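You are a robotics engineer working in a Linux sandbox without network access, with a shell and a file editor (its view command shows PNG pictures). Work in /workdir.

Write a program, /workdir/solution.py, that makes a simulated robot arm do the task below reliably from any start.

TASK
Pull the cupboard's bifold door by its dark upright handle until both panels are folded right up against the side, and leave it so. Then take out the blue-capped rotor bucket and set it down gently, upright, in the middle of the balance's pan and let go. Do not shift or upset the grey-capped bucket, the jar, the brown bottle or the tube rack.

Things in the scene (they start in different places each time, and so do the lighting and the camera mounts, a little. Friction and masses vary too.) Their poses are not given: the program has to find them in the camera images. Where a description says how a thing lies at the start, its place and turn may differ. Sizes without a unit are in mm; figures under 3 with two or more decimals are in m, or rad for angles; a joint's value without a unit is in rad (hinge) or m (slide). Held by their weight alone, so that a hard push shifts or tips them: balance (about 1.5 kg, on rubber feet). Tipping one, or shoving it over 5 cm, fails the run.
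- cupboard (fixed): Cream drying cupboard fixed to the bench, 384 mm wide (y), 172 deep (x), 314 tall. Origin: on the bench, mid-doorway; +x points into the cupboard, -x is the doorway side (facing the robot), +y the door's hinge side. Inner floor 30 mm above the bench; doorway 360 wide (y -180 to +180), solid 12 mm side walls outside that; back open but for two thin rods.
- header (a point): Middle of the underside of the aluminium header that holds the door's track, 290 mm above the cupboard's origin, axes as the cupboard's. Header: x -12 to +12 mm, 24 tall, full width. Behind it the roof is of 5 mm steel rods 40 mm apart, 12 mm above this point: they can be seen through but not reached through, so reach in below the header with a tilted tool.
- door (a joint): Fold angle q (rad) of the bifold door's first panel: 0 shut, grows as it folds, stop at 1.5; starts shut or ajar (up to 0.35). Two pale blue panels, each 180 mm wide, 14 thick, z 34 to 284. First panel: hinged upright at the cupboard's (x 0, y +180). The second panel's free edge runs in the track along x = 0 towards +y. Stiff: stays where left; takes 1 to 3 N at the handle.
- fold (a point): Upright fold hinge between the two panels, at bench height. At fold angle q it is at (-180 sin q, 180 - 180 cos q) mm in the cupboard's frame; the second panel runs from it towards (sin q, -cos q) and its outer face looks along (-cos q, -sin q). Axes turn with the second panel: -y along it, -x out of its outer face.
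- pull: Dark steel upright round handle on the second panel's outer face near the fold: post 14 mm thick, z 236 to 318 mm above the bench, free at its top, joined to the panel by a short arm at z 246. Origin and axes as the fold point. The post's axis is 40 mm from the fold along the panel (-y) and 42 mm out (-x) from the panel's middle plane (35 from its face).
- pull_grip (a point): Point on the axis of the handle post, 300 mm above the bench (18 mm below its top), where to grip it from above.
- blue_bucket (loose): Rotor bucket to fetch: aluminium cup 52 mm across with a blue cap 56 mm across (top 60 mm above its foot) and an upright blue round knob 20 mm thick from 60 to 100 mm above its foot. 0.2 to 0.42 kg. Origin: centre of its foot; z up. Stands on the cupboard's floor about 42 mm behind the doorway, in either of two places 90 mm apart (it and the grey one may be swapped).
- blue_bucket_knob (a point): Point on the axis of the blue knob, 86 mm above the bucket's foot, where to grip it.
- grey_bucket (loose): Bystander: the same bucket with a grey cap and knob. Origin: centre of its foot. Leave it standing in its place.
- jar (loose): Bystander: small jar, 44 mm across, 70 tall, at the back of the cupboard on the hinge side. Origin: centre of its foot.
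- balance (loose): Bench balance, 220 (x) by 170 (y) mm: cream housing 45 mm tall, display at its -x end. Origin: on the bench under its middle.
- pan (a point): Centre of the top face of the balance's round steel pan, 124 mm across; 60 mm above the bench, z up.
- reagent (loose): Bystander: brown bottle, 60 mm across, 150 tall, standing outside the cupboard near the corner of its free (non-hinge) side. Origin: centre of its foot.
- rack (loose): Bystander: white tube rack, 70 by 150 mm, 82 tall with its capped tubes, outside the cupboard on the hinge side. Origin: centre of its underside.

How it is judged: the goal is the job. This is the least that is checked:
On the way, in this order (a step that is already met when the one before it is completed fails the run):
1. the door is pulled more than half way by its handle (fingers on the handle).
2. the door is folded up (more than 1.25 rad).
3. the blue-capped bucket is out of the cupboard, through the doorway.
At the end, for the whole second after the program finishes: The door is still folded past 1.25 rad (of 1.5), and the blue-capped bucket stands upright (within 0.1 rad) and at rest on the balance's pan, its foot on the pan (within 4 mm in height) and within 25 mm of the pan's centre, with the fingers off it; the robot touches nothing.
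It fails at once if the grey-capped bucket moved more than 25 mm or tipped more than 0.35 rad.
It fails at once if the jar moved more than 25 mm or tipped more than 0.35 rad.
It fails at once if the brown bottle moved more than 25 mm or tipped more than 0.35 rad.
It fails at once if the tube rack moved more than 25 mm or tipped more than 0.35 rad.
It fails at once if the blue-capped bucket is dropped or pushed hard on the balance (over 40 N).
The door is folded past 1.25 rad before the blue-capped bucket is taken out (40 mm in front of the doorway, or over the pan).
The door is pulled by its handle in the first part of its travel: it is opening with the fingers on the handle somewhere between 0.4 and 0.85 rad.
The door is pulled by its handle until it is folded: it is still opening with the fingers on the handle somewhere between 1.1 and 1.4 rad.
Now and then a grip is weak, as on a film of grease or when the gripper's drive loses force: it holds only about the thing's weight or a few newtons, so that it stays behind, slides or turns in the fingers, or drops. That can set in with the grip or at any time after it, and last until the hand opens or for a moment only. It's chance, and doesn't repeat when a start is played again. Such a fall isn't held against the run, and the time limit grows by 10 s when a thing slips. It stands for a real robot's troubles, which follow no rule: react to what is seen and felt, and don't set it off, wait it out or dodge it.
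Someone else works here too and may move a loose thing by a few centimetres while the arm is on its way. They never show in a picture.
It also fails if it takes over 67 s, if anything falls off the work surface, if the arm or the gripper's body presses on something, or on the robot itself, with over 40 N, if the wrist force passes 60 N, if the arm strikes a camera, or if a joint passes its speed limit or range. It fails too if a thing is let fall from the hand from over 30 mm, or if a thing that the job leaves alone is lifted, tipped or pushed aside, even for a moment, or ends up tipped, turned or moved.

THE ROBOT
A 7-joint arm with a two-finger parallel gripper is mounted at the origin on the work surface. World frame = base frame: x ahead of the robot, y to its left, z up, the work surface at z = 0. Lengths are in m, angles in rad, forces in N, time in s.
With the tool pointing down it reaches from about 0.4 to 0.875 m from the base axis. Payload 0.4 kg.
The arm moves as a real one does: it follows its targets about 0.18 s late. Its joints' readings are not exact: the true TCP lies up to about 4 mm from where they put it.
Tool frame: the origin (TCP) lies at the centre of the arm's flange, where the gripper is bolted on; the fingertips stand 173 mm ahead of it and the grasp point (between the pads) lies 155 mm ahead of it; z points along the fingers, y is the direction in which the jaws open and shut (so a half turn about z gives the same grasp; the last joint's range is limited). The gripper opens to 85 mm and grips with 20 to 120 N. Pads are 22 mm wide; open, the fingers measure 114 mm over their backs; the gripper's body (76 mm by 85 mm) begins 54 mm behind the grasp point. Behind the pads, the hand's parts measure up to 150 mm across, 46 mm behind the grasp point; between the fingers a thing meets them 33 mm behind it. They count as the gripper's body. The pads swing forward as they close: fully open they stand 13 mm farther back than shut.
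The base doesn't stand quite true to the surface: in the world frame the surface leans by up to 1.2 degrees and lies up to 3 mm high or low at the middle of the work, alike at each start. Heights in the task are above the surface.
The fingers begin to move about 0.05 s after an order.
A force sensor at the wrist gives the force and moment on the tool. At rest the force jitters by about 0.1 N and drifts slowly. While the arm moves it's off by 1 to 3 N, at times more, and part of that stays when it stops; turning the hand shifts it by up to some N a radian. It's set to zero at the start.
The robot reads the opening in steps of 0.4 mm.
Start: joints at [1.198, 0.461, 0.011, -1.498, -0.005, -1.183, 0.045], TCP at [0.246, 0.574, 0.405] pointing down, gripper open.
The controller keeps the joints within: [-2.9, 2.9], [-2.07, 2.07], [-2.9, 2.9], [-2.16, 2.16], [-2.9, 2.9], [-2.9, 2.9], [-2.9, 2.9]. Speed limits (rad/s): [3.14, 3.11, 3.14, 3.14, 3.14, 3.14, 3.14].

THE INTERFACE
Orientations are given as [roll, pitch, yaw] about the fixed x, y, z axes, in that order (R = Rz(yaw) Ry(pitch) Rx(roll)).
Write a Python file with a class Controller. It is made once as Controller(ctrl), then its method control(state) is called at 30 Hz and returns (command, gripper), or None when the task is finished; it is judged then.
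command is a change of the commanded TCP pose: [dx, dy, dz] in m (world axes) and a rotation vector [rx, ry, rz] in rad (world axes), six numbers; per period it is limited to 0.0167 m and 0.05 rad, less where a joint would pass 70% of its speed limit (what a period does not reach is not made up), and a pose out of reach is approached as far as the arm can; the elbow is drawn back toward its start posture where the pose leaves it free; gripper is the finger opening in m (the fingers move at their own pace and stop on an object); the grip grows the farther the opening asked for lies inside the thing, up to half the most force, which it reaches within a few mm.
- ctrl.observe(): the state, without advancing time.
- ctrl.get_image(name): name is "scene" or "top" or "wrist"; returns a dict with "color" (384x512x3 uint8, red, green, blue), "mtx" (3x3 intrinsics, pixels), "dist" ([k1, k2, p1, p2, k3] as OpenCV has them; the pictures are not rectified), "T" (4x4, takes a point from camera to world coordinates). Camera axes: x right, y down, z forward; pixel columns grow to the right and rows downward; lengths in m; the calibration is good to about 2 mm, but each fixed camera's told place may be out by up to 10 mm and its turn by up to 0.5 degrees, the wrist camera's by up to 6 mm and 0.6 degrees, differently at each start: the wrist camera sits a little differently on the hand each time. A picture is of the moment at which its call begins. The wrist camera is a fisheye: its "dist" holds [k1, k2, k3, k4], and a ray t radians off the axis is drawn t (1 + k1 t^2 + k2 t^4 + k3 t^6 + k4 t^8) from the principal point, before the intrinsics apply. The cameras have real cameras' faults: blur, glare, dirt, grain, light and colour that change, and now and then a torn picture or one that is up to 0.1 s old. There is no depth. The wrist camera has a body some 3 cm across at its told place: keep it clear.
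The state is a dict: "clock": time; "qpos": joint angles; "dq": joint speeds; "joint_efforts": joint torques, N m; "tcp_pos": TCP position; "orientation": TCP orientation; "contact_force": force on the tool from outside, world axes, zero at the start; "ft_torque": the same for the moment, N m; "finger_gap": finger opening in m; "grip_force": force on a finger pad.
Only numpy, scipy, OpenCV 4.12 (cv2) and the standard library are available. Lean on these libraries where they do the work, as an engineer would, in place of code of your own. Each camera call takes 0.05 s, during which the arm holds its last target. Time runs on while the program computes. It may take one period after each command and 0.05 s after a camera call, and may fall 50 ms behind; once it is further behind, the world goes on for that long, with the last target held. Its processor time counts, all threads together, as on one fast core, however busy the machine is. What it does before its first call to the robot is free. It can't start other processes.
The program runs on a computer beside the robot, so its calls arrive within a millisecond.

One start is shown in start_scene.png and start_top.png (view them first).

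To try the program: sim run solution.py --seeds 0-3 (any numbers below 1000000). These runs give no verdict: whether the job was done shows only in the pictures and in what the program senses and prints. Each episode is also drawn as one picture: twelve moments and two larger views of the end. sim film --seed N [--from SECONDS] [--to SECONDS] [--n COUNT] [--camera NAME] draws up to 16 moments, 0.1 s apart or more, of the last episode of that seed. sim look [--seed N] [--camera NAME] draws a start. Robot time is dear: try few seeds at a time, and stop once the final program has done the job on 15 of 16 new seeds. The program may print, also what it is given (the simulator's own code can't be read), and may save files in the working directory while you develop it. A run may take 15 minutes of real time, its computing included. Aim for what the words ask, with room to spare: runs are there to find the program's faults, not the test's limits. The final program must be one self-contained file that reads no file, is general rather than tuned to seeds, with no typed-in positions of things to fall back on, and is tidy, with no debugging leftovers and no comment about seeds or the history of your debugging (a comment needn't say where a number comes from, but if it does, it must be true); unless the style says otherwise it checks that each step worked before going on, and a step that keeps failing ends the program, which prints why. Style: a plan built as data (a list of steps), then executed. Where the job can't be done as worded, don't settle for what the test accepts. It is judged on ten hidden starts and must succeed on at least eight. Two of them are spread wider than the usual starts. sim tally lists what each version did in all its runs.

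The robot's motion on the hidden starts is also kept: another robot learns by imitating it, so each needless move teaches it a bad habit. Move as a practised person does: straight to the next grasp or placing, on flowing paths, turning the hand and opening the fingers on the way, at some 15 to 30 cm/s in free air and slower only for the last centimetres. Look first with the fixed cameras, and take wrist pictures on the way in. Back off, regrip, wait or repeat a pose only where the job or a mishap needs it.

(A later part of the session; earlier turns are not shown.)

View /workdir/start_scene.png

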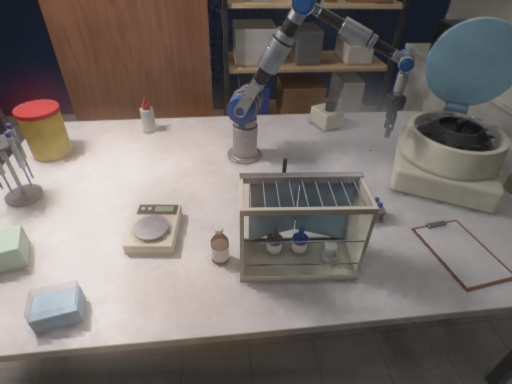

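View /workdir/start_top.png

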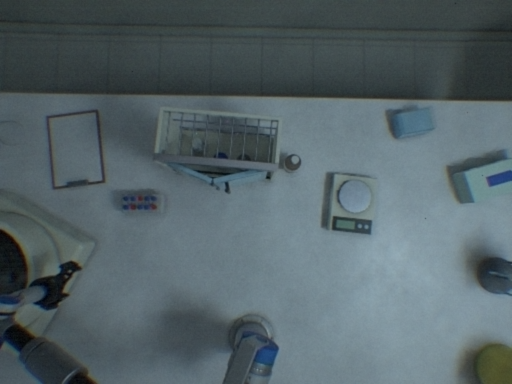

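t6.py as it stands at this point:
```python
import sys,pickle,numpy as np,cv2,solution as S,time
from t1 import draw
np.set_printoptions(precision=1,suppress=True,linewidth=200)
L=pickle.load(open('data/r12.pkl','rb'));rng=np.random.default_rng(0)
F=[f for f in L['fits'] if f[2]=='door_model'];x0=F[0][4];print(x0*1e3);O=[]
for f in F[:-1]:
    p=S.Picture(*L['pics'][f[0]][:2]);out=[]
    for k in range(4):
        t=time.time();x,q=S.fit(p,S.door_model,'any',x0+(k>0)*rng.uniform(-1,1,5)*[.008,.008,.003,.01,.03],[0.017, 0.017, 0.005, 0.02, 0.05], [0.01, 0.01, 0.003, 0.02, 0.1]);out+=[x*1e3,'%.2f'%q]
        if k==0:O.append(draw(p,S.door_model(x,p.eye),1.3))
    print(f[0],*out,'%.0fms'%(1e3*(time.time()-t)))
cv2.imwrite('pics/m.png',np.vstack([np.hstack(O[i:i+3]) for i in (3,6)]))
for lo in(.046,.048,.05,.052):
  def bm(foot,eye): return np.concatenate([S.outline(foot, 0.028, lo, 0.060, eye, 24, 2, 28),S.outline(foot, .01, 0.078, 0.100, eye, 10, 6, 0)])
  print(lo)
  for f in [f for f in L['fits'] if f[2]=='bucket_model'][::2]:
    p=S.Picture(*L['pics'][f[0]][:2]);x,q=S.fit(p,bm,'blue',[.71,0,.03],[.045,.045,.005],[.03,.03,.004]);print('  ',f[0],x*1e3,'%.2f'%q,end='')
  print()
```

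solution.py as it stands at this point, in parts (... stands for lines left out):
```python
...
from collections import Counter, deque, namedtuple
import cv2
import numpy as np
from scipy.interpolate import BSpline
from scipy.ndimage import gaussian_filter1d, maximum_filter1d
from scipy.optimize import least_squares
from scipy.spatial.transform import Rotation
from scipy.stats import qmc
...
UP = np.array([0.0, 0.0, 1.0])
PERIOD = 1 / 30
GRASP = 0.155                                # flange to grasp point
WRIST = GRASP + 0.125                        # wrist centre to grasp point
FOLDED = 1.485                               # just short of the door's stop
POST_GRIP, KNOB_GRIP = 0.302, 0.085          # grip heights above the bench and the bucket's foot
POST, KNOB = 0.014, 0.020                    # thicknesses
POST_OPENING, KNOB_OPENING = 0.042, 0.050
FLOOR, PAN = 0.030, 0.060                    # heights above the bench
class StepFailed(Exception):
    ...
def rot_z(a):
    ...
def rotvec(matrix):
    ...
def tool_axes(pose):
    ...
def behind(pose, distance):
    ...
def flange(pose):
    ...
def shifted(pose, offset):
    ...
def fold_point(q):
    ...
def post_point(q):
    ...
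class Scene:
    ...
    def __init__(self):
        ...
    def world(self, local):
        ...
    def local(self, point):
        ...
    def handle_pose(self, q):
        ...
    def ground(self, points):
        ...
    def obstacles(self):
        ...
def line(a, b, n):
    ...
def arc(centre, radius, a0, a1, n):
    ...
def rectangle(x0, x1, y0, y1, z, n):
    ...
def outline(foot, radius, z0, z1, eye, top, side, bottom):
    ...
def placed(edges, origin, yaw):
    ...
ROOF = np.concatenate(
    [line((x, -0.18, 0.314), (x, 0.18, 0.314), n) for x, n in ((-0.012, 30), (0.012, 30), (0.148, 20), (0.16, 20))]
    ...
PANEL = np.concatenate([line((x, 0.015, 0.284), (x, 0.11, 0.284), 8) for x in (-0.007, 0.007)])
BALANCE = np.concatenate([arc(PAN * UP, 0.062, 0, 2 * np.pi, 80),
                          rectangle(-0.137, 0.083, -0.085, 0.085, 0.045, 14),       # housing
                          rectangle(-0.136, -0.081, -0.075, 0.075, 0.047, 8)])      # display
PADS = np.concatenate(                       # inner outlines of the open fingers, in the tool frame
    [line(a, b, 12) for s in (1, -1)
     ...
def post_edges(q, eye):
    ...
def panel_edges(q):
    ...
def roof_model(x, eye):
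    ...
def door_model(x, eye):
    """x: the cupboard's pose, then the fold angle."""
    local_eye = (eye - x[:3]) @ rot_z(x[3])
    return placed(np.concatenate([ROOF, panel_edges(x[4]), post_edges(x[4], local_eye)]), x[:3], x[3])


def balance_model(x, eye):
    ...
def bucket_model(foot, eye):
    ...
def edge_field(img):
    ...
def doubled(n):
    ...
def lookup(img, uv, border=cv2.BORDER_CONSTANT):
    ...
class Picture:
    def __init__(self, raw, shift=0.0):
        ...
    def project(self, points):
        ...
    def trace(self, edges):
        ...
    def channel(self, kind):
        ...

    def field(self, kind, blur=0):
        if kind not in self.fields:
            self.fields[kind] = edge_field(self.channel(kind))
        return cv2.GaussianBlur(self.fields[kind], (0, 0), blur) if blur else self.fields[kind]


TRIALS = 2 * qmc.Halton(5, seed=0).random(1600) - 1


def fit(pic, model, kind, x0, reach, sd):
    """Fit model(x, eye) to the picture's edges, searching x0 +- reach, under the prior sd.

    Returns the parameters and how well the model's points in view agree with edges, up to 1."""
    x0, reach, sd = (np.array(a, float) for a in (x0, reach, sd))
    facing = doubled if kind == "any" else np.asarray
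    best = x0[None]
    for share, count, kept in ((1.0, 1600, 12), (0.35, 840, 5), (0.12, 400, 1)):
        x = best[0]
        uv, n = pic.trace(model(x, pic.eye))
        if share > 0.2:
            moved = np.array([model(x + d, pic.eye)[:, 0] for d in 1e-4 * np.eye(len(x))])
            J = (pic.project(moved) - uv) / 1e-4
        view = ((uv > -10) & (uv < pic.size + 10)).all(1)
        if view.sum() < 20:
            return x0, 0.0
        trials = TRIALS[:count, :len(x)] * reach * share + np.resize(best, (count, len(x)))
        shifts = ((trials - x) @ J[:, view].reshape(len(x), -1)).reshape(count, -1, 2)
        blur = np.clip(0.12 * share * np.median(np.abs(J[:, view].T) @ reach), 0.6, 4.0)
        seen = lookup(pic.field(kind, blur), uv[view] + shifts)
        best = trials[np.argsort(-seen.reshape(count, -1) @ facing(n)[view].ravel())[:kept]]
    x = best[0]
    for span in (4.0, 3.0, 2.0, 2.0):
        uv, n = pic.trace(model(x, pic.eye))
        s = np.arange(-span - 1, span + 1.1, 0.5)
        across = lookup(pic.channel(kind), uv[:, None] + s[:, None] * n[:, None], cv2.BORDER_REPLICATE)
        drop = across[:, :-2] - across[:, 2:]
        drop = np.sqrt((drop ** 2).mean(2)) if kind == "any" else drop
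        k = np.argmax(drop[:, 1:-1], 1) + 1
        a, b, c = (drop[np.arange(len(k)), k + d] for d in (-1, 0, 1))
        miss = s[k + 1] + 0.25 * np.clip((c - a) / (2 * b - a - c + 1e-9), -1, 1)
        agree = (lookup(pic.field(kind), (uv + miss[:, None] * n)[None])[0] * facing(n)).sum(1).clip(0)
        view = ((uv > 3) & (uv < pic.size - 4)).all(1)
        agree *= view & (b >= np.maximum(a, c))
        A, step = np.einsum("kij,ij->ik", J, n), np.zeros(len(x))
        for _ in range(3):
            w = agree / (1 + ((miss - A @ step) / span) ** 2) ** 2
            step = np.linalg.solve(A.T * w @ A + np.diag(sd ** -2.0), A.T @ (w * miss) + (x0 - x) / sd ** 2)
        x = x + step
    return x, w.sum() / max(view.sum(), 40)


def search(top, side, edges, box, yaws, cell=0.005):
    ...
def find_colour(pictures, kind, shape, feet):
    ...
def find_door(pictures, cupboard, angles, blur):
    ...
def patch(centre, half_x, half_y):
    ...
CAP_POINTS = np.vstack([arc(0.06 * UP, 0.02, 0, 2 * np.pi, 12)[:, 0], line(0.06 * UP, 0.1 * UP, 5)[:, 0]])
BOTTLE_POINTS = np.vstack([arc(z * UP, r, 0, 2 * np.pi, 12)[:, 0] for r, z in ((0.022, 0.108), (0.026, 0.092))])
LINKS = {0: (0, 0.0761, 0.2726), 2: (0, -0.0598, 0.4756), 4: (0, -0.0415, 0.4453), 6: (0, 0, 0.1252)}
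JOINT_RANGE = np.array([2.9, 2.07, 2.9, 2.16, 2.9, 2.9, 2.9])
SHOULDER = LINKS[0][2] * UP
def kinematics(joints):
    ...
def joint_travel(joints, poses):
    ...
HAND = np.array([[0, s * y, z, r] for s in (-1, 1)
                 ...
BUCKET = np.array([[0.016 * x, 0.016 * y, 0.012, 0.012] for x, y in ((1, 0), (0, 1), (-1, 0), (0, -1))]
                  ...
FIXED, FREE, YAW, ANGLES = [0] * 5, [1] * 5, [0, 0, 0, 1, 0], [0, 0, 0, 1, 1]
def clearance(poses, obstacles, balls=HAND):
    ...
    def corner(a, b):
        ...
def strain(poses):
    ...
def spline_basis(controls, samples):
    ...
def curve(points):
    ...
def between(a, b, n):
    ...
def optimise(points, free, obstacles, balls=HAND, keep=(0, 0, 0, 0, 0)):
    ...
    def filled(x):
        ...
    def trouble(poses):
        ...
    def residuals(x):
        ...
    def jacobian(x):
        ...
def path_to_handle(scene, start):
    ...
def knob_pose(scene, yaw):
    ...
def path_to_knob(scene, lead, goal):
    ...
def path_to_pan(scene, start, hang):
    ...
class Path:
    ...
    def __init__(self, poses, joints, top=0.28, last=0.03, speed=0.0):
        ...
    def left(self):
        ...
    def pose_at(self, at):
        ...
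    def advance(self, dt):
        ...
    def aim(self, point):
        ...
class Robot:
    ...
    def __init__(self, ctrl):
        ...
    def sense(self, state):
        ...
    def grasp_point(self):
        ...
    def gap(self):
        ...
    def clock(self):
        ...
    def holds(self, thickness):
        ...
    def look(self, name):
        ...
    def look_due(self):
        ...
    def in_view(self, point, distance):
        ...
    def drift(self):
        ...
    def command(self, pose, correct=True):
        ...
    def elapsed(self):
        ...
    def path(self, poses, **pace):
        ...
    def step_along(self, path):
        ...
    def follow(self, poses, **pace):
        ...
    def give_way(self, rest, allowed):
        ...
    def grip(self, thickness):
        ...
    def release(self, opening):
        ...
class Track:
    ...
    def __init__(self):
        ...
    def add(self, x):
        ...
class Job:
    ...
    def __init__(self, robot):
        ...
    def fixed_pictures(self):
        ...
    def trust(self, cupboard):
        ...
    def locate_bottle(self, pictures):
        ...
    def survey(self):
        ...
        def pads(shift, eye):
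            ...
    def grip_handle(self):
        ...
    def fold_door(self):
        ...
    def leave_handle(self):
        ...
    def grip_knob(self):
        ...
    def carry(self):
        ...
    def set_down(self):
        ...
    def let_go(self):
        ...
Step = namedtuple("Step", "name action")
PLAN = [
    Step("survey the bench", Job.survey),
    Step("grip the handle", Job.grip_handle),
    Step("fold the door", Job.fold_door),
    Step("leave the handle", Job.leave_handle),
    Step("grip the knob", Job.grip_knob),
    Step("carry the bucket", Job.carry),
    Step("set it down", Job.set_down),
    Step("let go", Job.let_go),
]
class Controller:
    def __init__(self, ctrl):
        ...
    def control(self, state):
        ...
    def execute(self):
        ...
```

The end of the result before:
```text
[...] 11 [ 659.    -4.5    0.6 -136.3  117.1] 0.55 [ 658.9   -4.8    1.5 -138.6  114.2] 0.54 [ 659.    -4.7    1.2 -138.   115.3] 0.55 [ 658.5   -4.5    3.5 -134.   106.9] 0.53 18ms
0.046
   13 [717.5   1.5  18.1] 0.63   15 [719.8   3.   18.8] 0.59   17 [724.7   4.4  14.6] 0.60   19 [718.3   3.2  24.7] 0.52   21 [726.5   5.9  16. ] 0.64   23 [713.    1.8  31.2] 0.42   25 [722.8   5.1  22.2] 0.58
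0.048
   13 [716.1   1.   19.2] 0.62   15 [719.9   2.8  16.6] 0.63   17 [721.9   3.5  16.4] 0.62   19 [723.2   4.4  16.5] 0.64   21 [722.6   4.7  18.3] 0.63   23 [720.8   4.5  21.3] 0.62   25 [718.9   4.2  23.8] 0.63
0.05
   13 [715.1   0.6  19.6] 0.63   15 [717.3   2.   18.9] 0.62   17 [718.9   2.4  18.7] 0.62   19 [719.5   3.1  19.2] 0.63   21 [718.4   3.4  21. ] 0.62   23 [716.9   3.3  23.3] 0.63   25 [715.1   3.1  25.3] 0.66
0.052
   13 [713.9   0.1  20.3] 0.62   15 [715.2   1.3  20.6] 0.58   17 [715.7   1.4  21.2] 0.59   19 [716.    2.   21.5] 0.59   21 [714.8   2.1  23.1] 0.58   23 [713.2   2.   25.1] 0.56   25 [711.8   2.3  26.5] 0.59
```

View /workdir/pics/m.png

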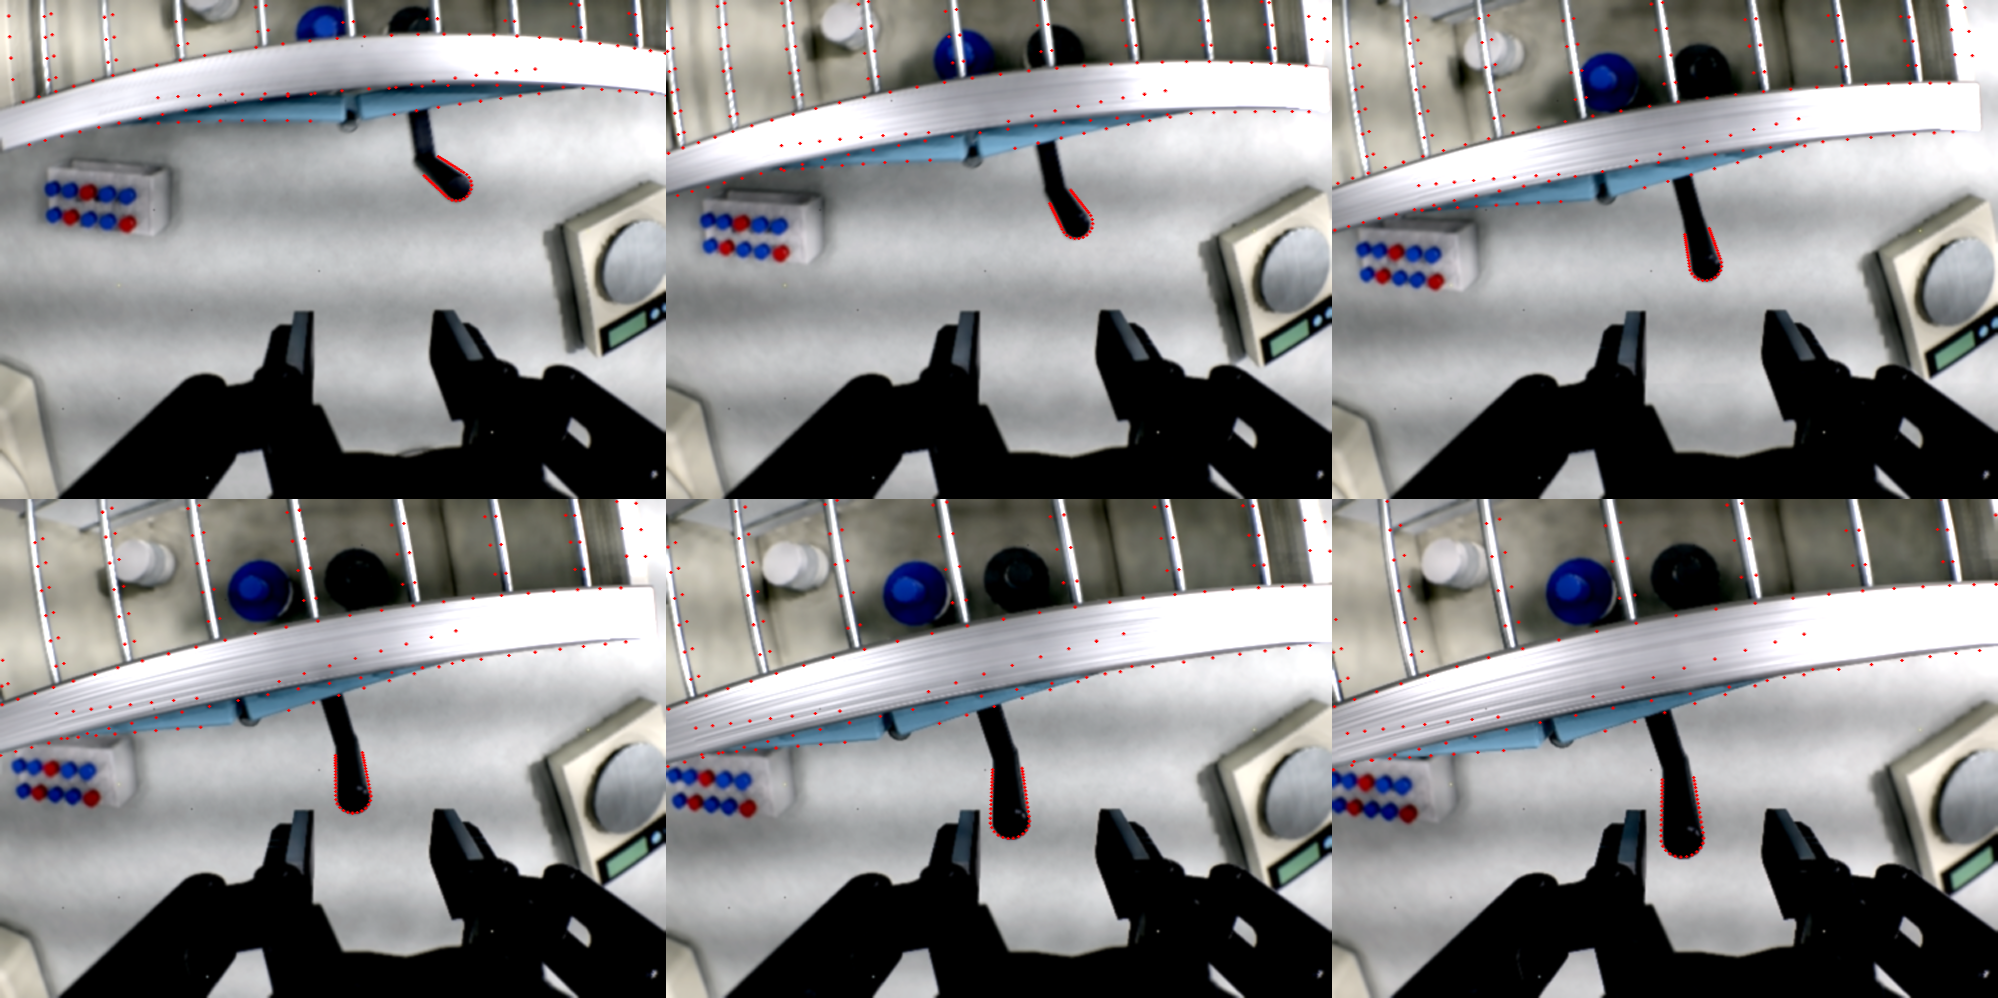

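```bash
cd /workdir; python3 - <<'E'
s=open('solution.py').read()
s=s.replace("qmc.Halton(5,","qmc.Halton(7,")
s=s.replace("""lookup(pic.channel(kind), uv[:, None] + s[:, None] * n[:, None], cv2.BORDER_REPLICATE)
        drop = across[:, :-2] - across[:, 2:]
        drop = np.sqrt((drop ** 2).mean(2)) if kind == "any" else drop
""","""lookup(pic.channel("any"), uv[:, None] + s[:, None] * n[:, None], cv2.BORDER_REPLICATE)
        drop = np.linalg.norm(across[:, :-2] - across[:, 2:], axis=2)
""")
s=s.replace('''    """x: the cupboard's pose, then the fold angle."""
    local_eye = (eye - x[:3]) @ rot_z(x[3])
    return placed(np.concatenate([ROOF, panel_edges(x[4]), post_edges(x[4], local_eye)]), x[:3], x[3])
''','''    """x: the cupboard's pose, the fold angle, and a small lean about the middle of the header."""
    edges = np.concatenate([ROOF, panel_edges(x[4]), post_edges(x[4], (eye - x[:3]) @ rot_z(x[3]))])
    edges[:, 0] -= POST_GRIP * UP
    lean = np.array([[1, 0, x[5]], [0, 1, x[6]], [-x[5], -x[6], 1]])
    return placed(edges @ lean, x[:3] + POST_GRIP * UP, x[3])
''')
open('solution.py','w').write(s)
s=open('t6.py').read()
s=s.replace("x0+(k>0)*rng.uniform(-1,1,5)*[.008,.008,.003,.01,.03],[0.017, 0.017, 0.005, 0.02, 0.05], [0.01, 0.01, 0.003, 0.02, 0.1]","np.r_[x0+(k>0)*rng.uniform(-1,1,5)*[.008,.008,.003,.01,.03],0,0],[0.017, 0.017, 0.005, 0.02, 0.05,.015,.015], [0.01, 0.01, 0.003, 0.02, 0.1,.01,.01]").replace("range(4)","range(3)").replace("(.046,.048,.05,.052)","(.048,.05,.052)")
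s=s.replace("print('  ',f[0]","lo==.05 and f[0]>20 and O.append(draw(p,bm(x,p.eye),2.6)[200:699,330:996]);print('  ',f[0]")+"cv2.imwrite('pics/m.png',np.vstack([np.hstack(O[i:i+3]) for i in (6,9)]))\n"
open('t6.py','w').write(s)
E
python3 t6.py
```

View /workdir/pics/m.png

```text
[ 662.5    1.5   -0.  -132.9  120. ]
3 [ 657.   -10.2   -6.5 -105.   111.6   10.1    2.3] 0.67 [662.5  -9.5  -6.2 -97.4 154.7   8.2   0.6] 0.70 [ 651.4  -10.1   -5.1 -117.8   66.     9.2    0.7] 0.66 14ms
4 [ 658.7   -7.1   -1.4 -139.1  112.7    9.3   -1.7] 0.63 [ 663.3   -9.3   -4.4 -141.3  150.4    6.7    1.8] 0.67 [ 658.6   -6.3    0.3 -140.3  109.4   10.1   -3.6] 0.65 17ms
5 [ 660.1   -4.9    2.4 -140.4  114.6   10.2   -5.3] 0.65 [ 660.1   -4.9    2.4 -140.5  114.6   10.    -7.4] 0.68 [ 660.1   -5.     2.4 -140.6  114.8   10.6   -7.5] 0.68 20ms
6 [ 660.4   -4.9    1.6 -137.8  118.8   12.2   -4.9] 0.53 [ 660.5   -5.1    1.4 -137.9  119.8   13.8   -4.2] 0.54 [ 660.2   -4.7    3.2 -138.5  115.    12.7  -14.8] 0.54 23ms
7 [ 660.2   -5.     1.2 -136.2  121.3   23.2    5.9] 0.51 [ 660.4   -4.6    3.9 -138.9  116.8   15.4   17.5] 0.48 [ 659.6   -4.8    6.1 -135.3  105.7   12.5    4.8] 0.52 23ms
8 [ 661.1   -4.8    1.9 -144.1  125.5   19.9   11.2] 0.49 [ 659.5   -4.2    3.8 -134.   111.3   16.5   14.7] 0.55 [ 659.5   -4.3    4.  -134.1  110.8   15.3   15. ] 0.56 23ms
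9 [ 660.5   -4.9   -0.  -145.8  128.6   10.6    7.6] 0.52 [ 660.6   -4.8    0.3 -144.7  128.8   12.4    7.2] 0.52 [ 660.8   -4.7    1.  -142.9  129.1   18.5    0.4] 0.51 24ms
10 [ 660.6   -4.9    0.3 -146.2  130.9   11.1    9. ] 0.55 [ 660.7   -5.1    1.5 -146.9  127.     7.4   10.1] 0.55 [ 658.8   -4.3    3.4 -133.6  110.2    5.9   15.9] 0.55 20ms
11 [ 659.1   -4.6    0.8 -138.4  118.8    9.    -0.9] 0.56 [ 660.4   -6.5    1.2 -144.9   93.7   19.7   14.9] 0.44 [ 659.    -3.6   -0.6 -132.7  132.6   20.1   11.5] 0.57 19ms
0.048
   13 [711.7  -0.3  25.7] 0.66   15 [713.1   0.8  25.4] 0.67   17 [715.1   1.6  23.8] 0.69   19 [715.2   2.1  24.3] 0.70   21 [714.7   2.5  25.3] 0.69   23 [714.6   2.8  26. ] 0.67   25 [713.7   2.9  27.3] 0.61
0.05
   13 [710.3  -0.7  26.9] 0.65   15 [711.5   0.3  26.3] 0.65   17 [712.2   0.7  26.1] 0.68   19 [712.    1.1  26.5] 0.69   21 [711.8   1.5  26.7] 0.70   23 [711.2   1.8  27.5] 0.69   25 [710.3   1.8  28.6] 0.67
0.052
   13 [709.   -1.2  28.2] 0.62   15 [709.3  -0.4  28.1] 0.61   17 [709.3  -0.2  28.2] 0.63   19 [709.2   0.2  28.1] 0.65   21 [708.5   0.5  28.6] 0.64   23 [708.1   0.9  28.9] 0.62   25 [707.1   0.9  29.7] 0.59
```

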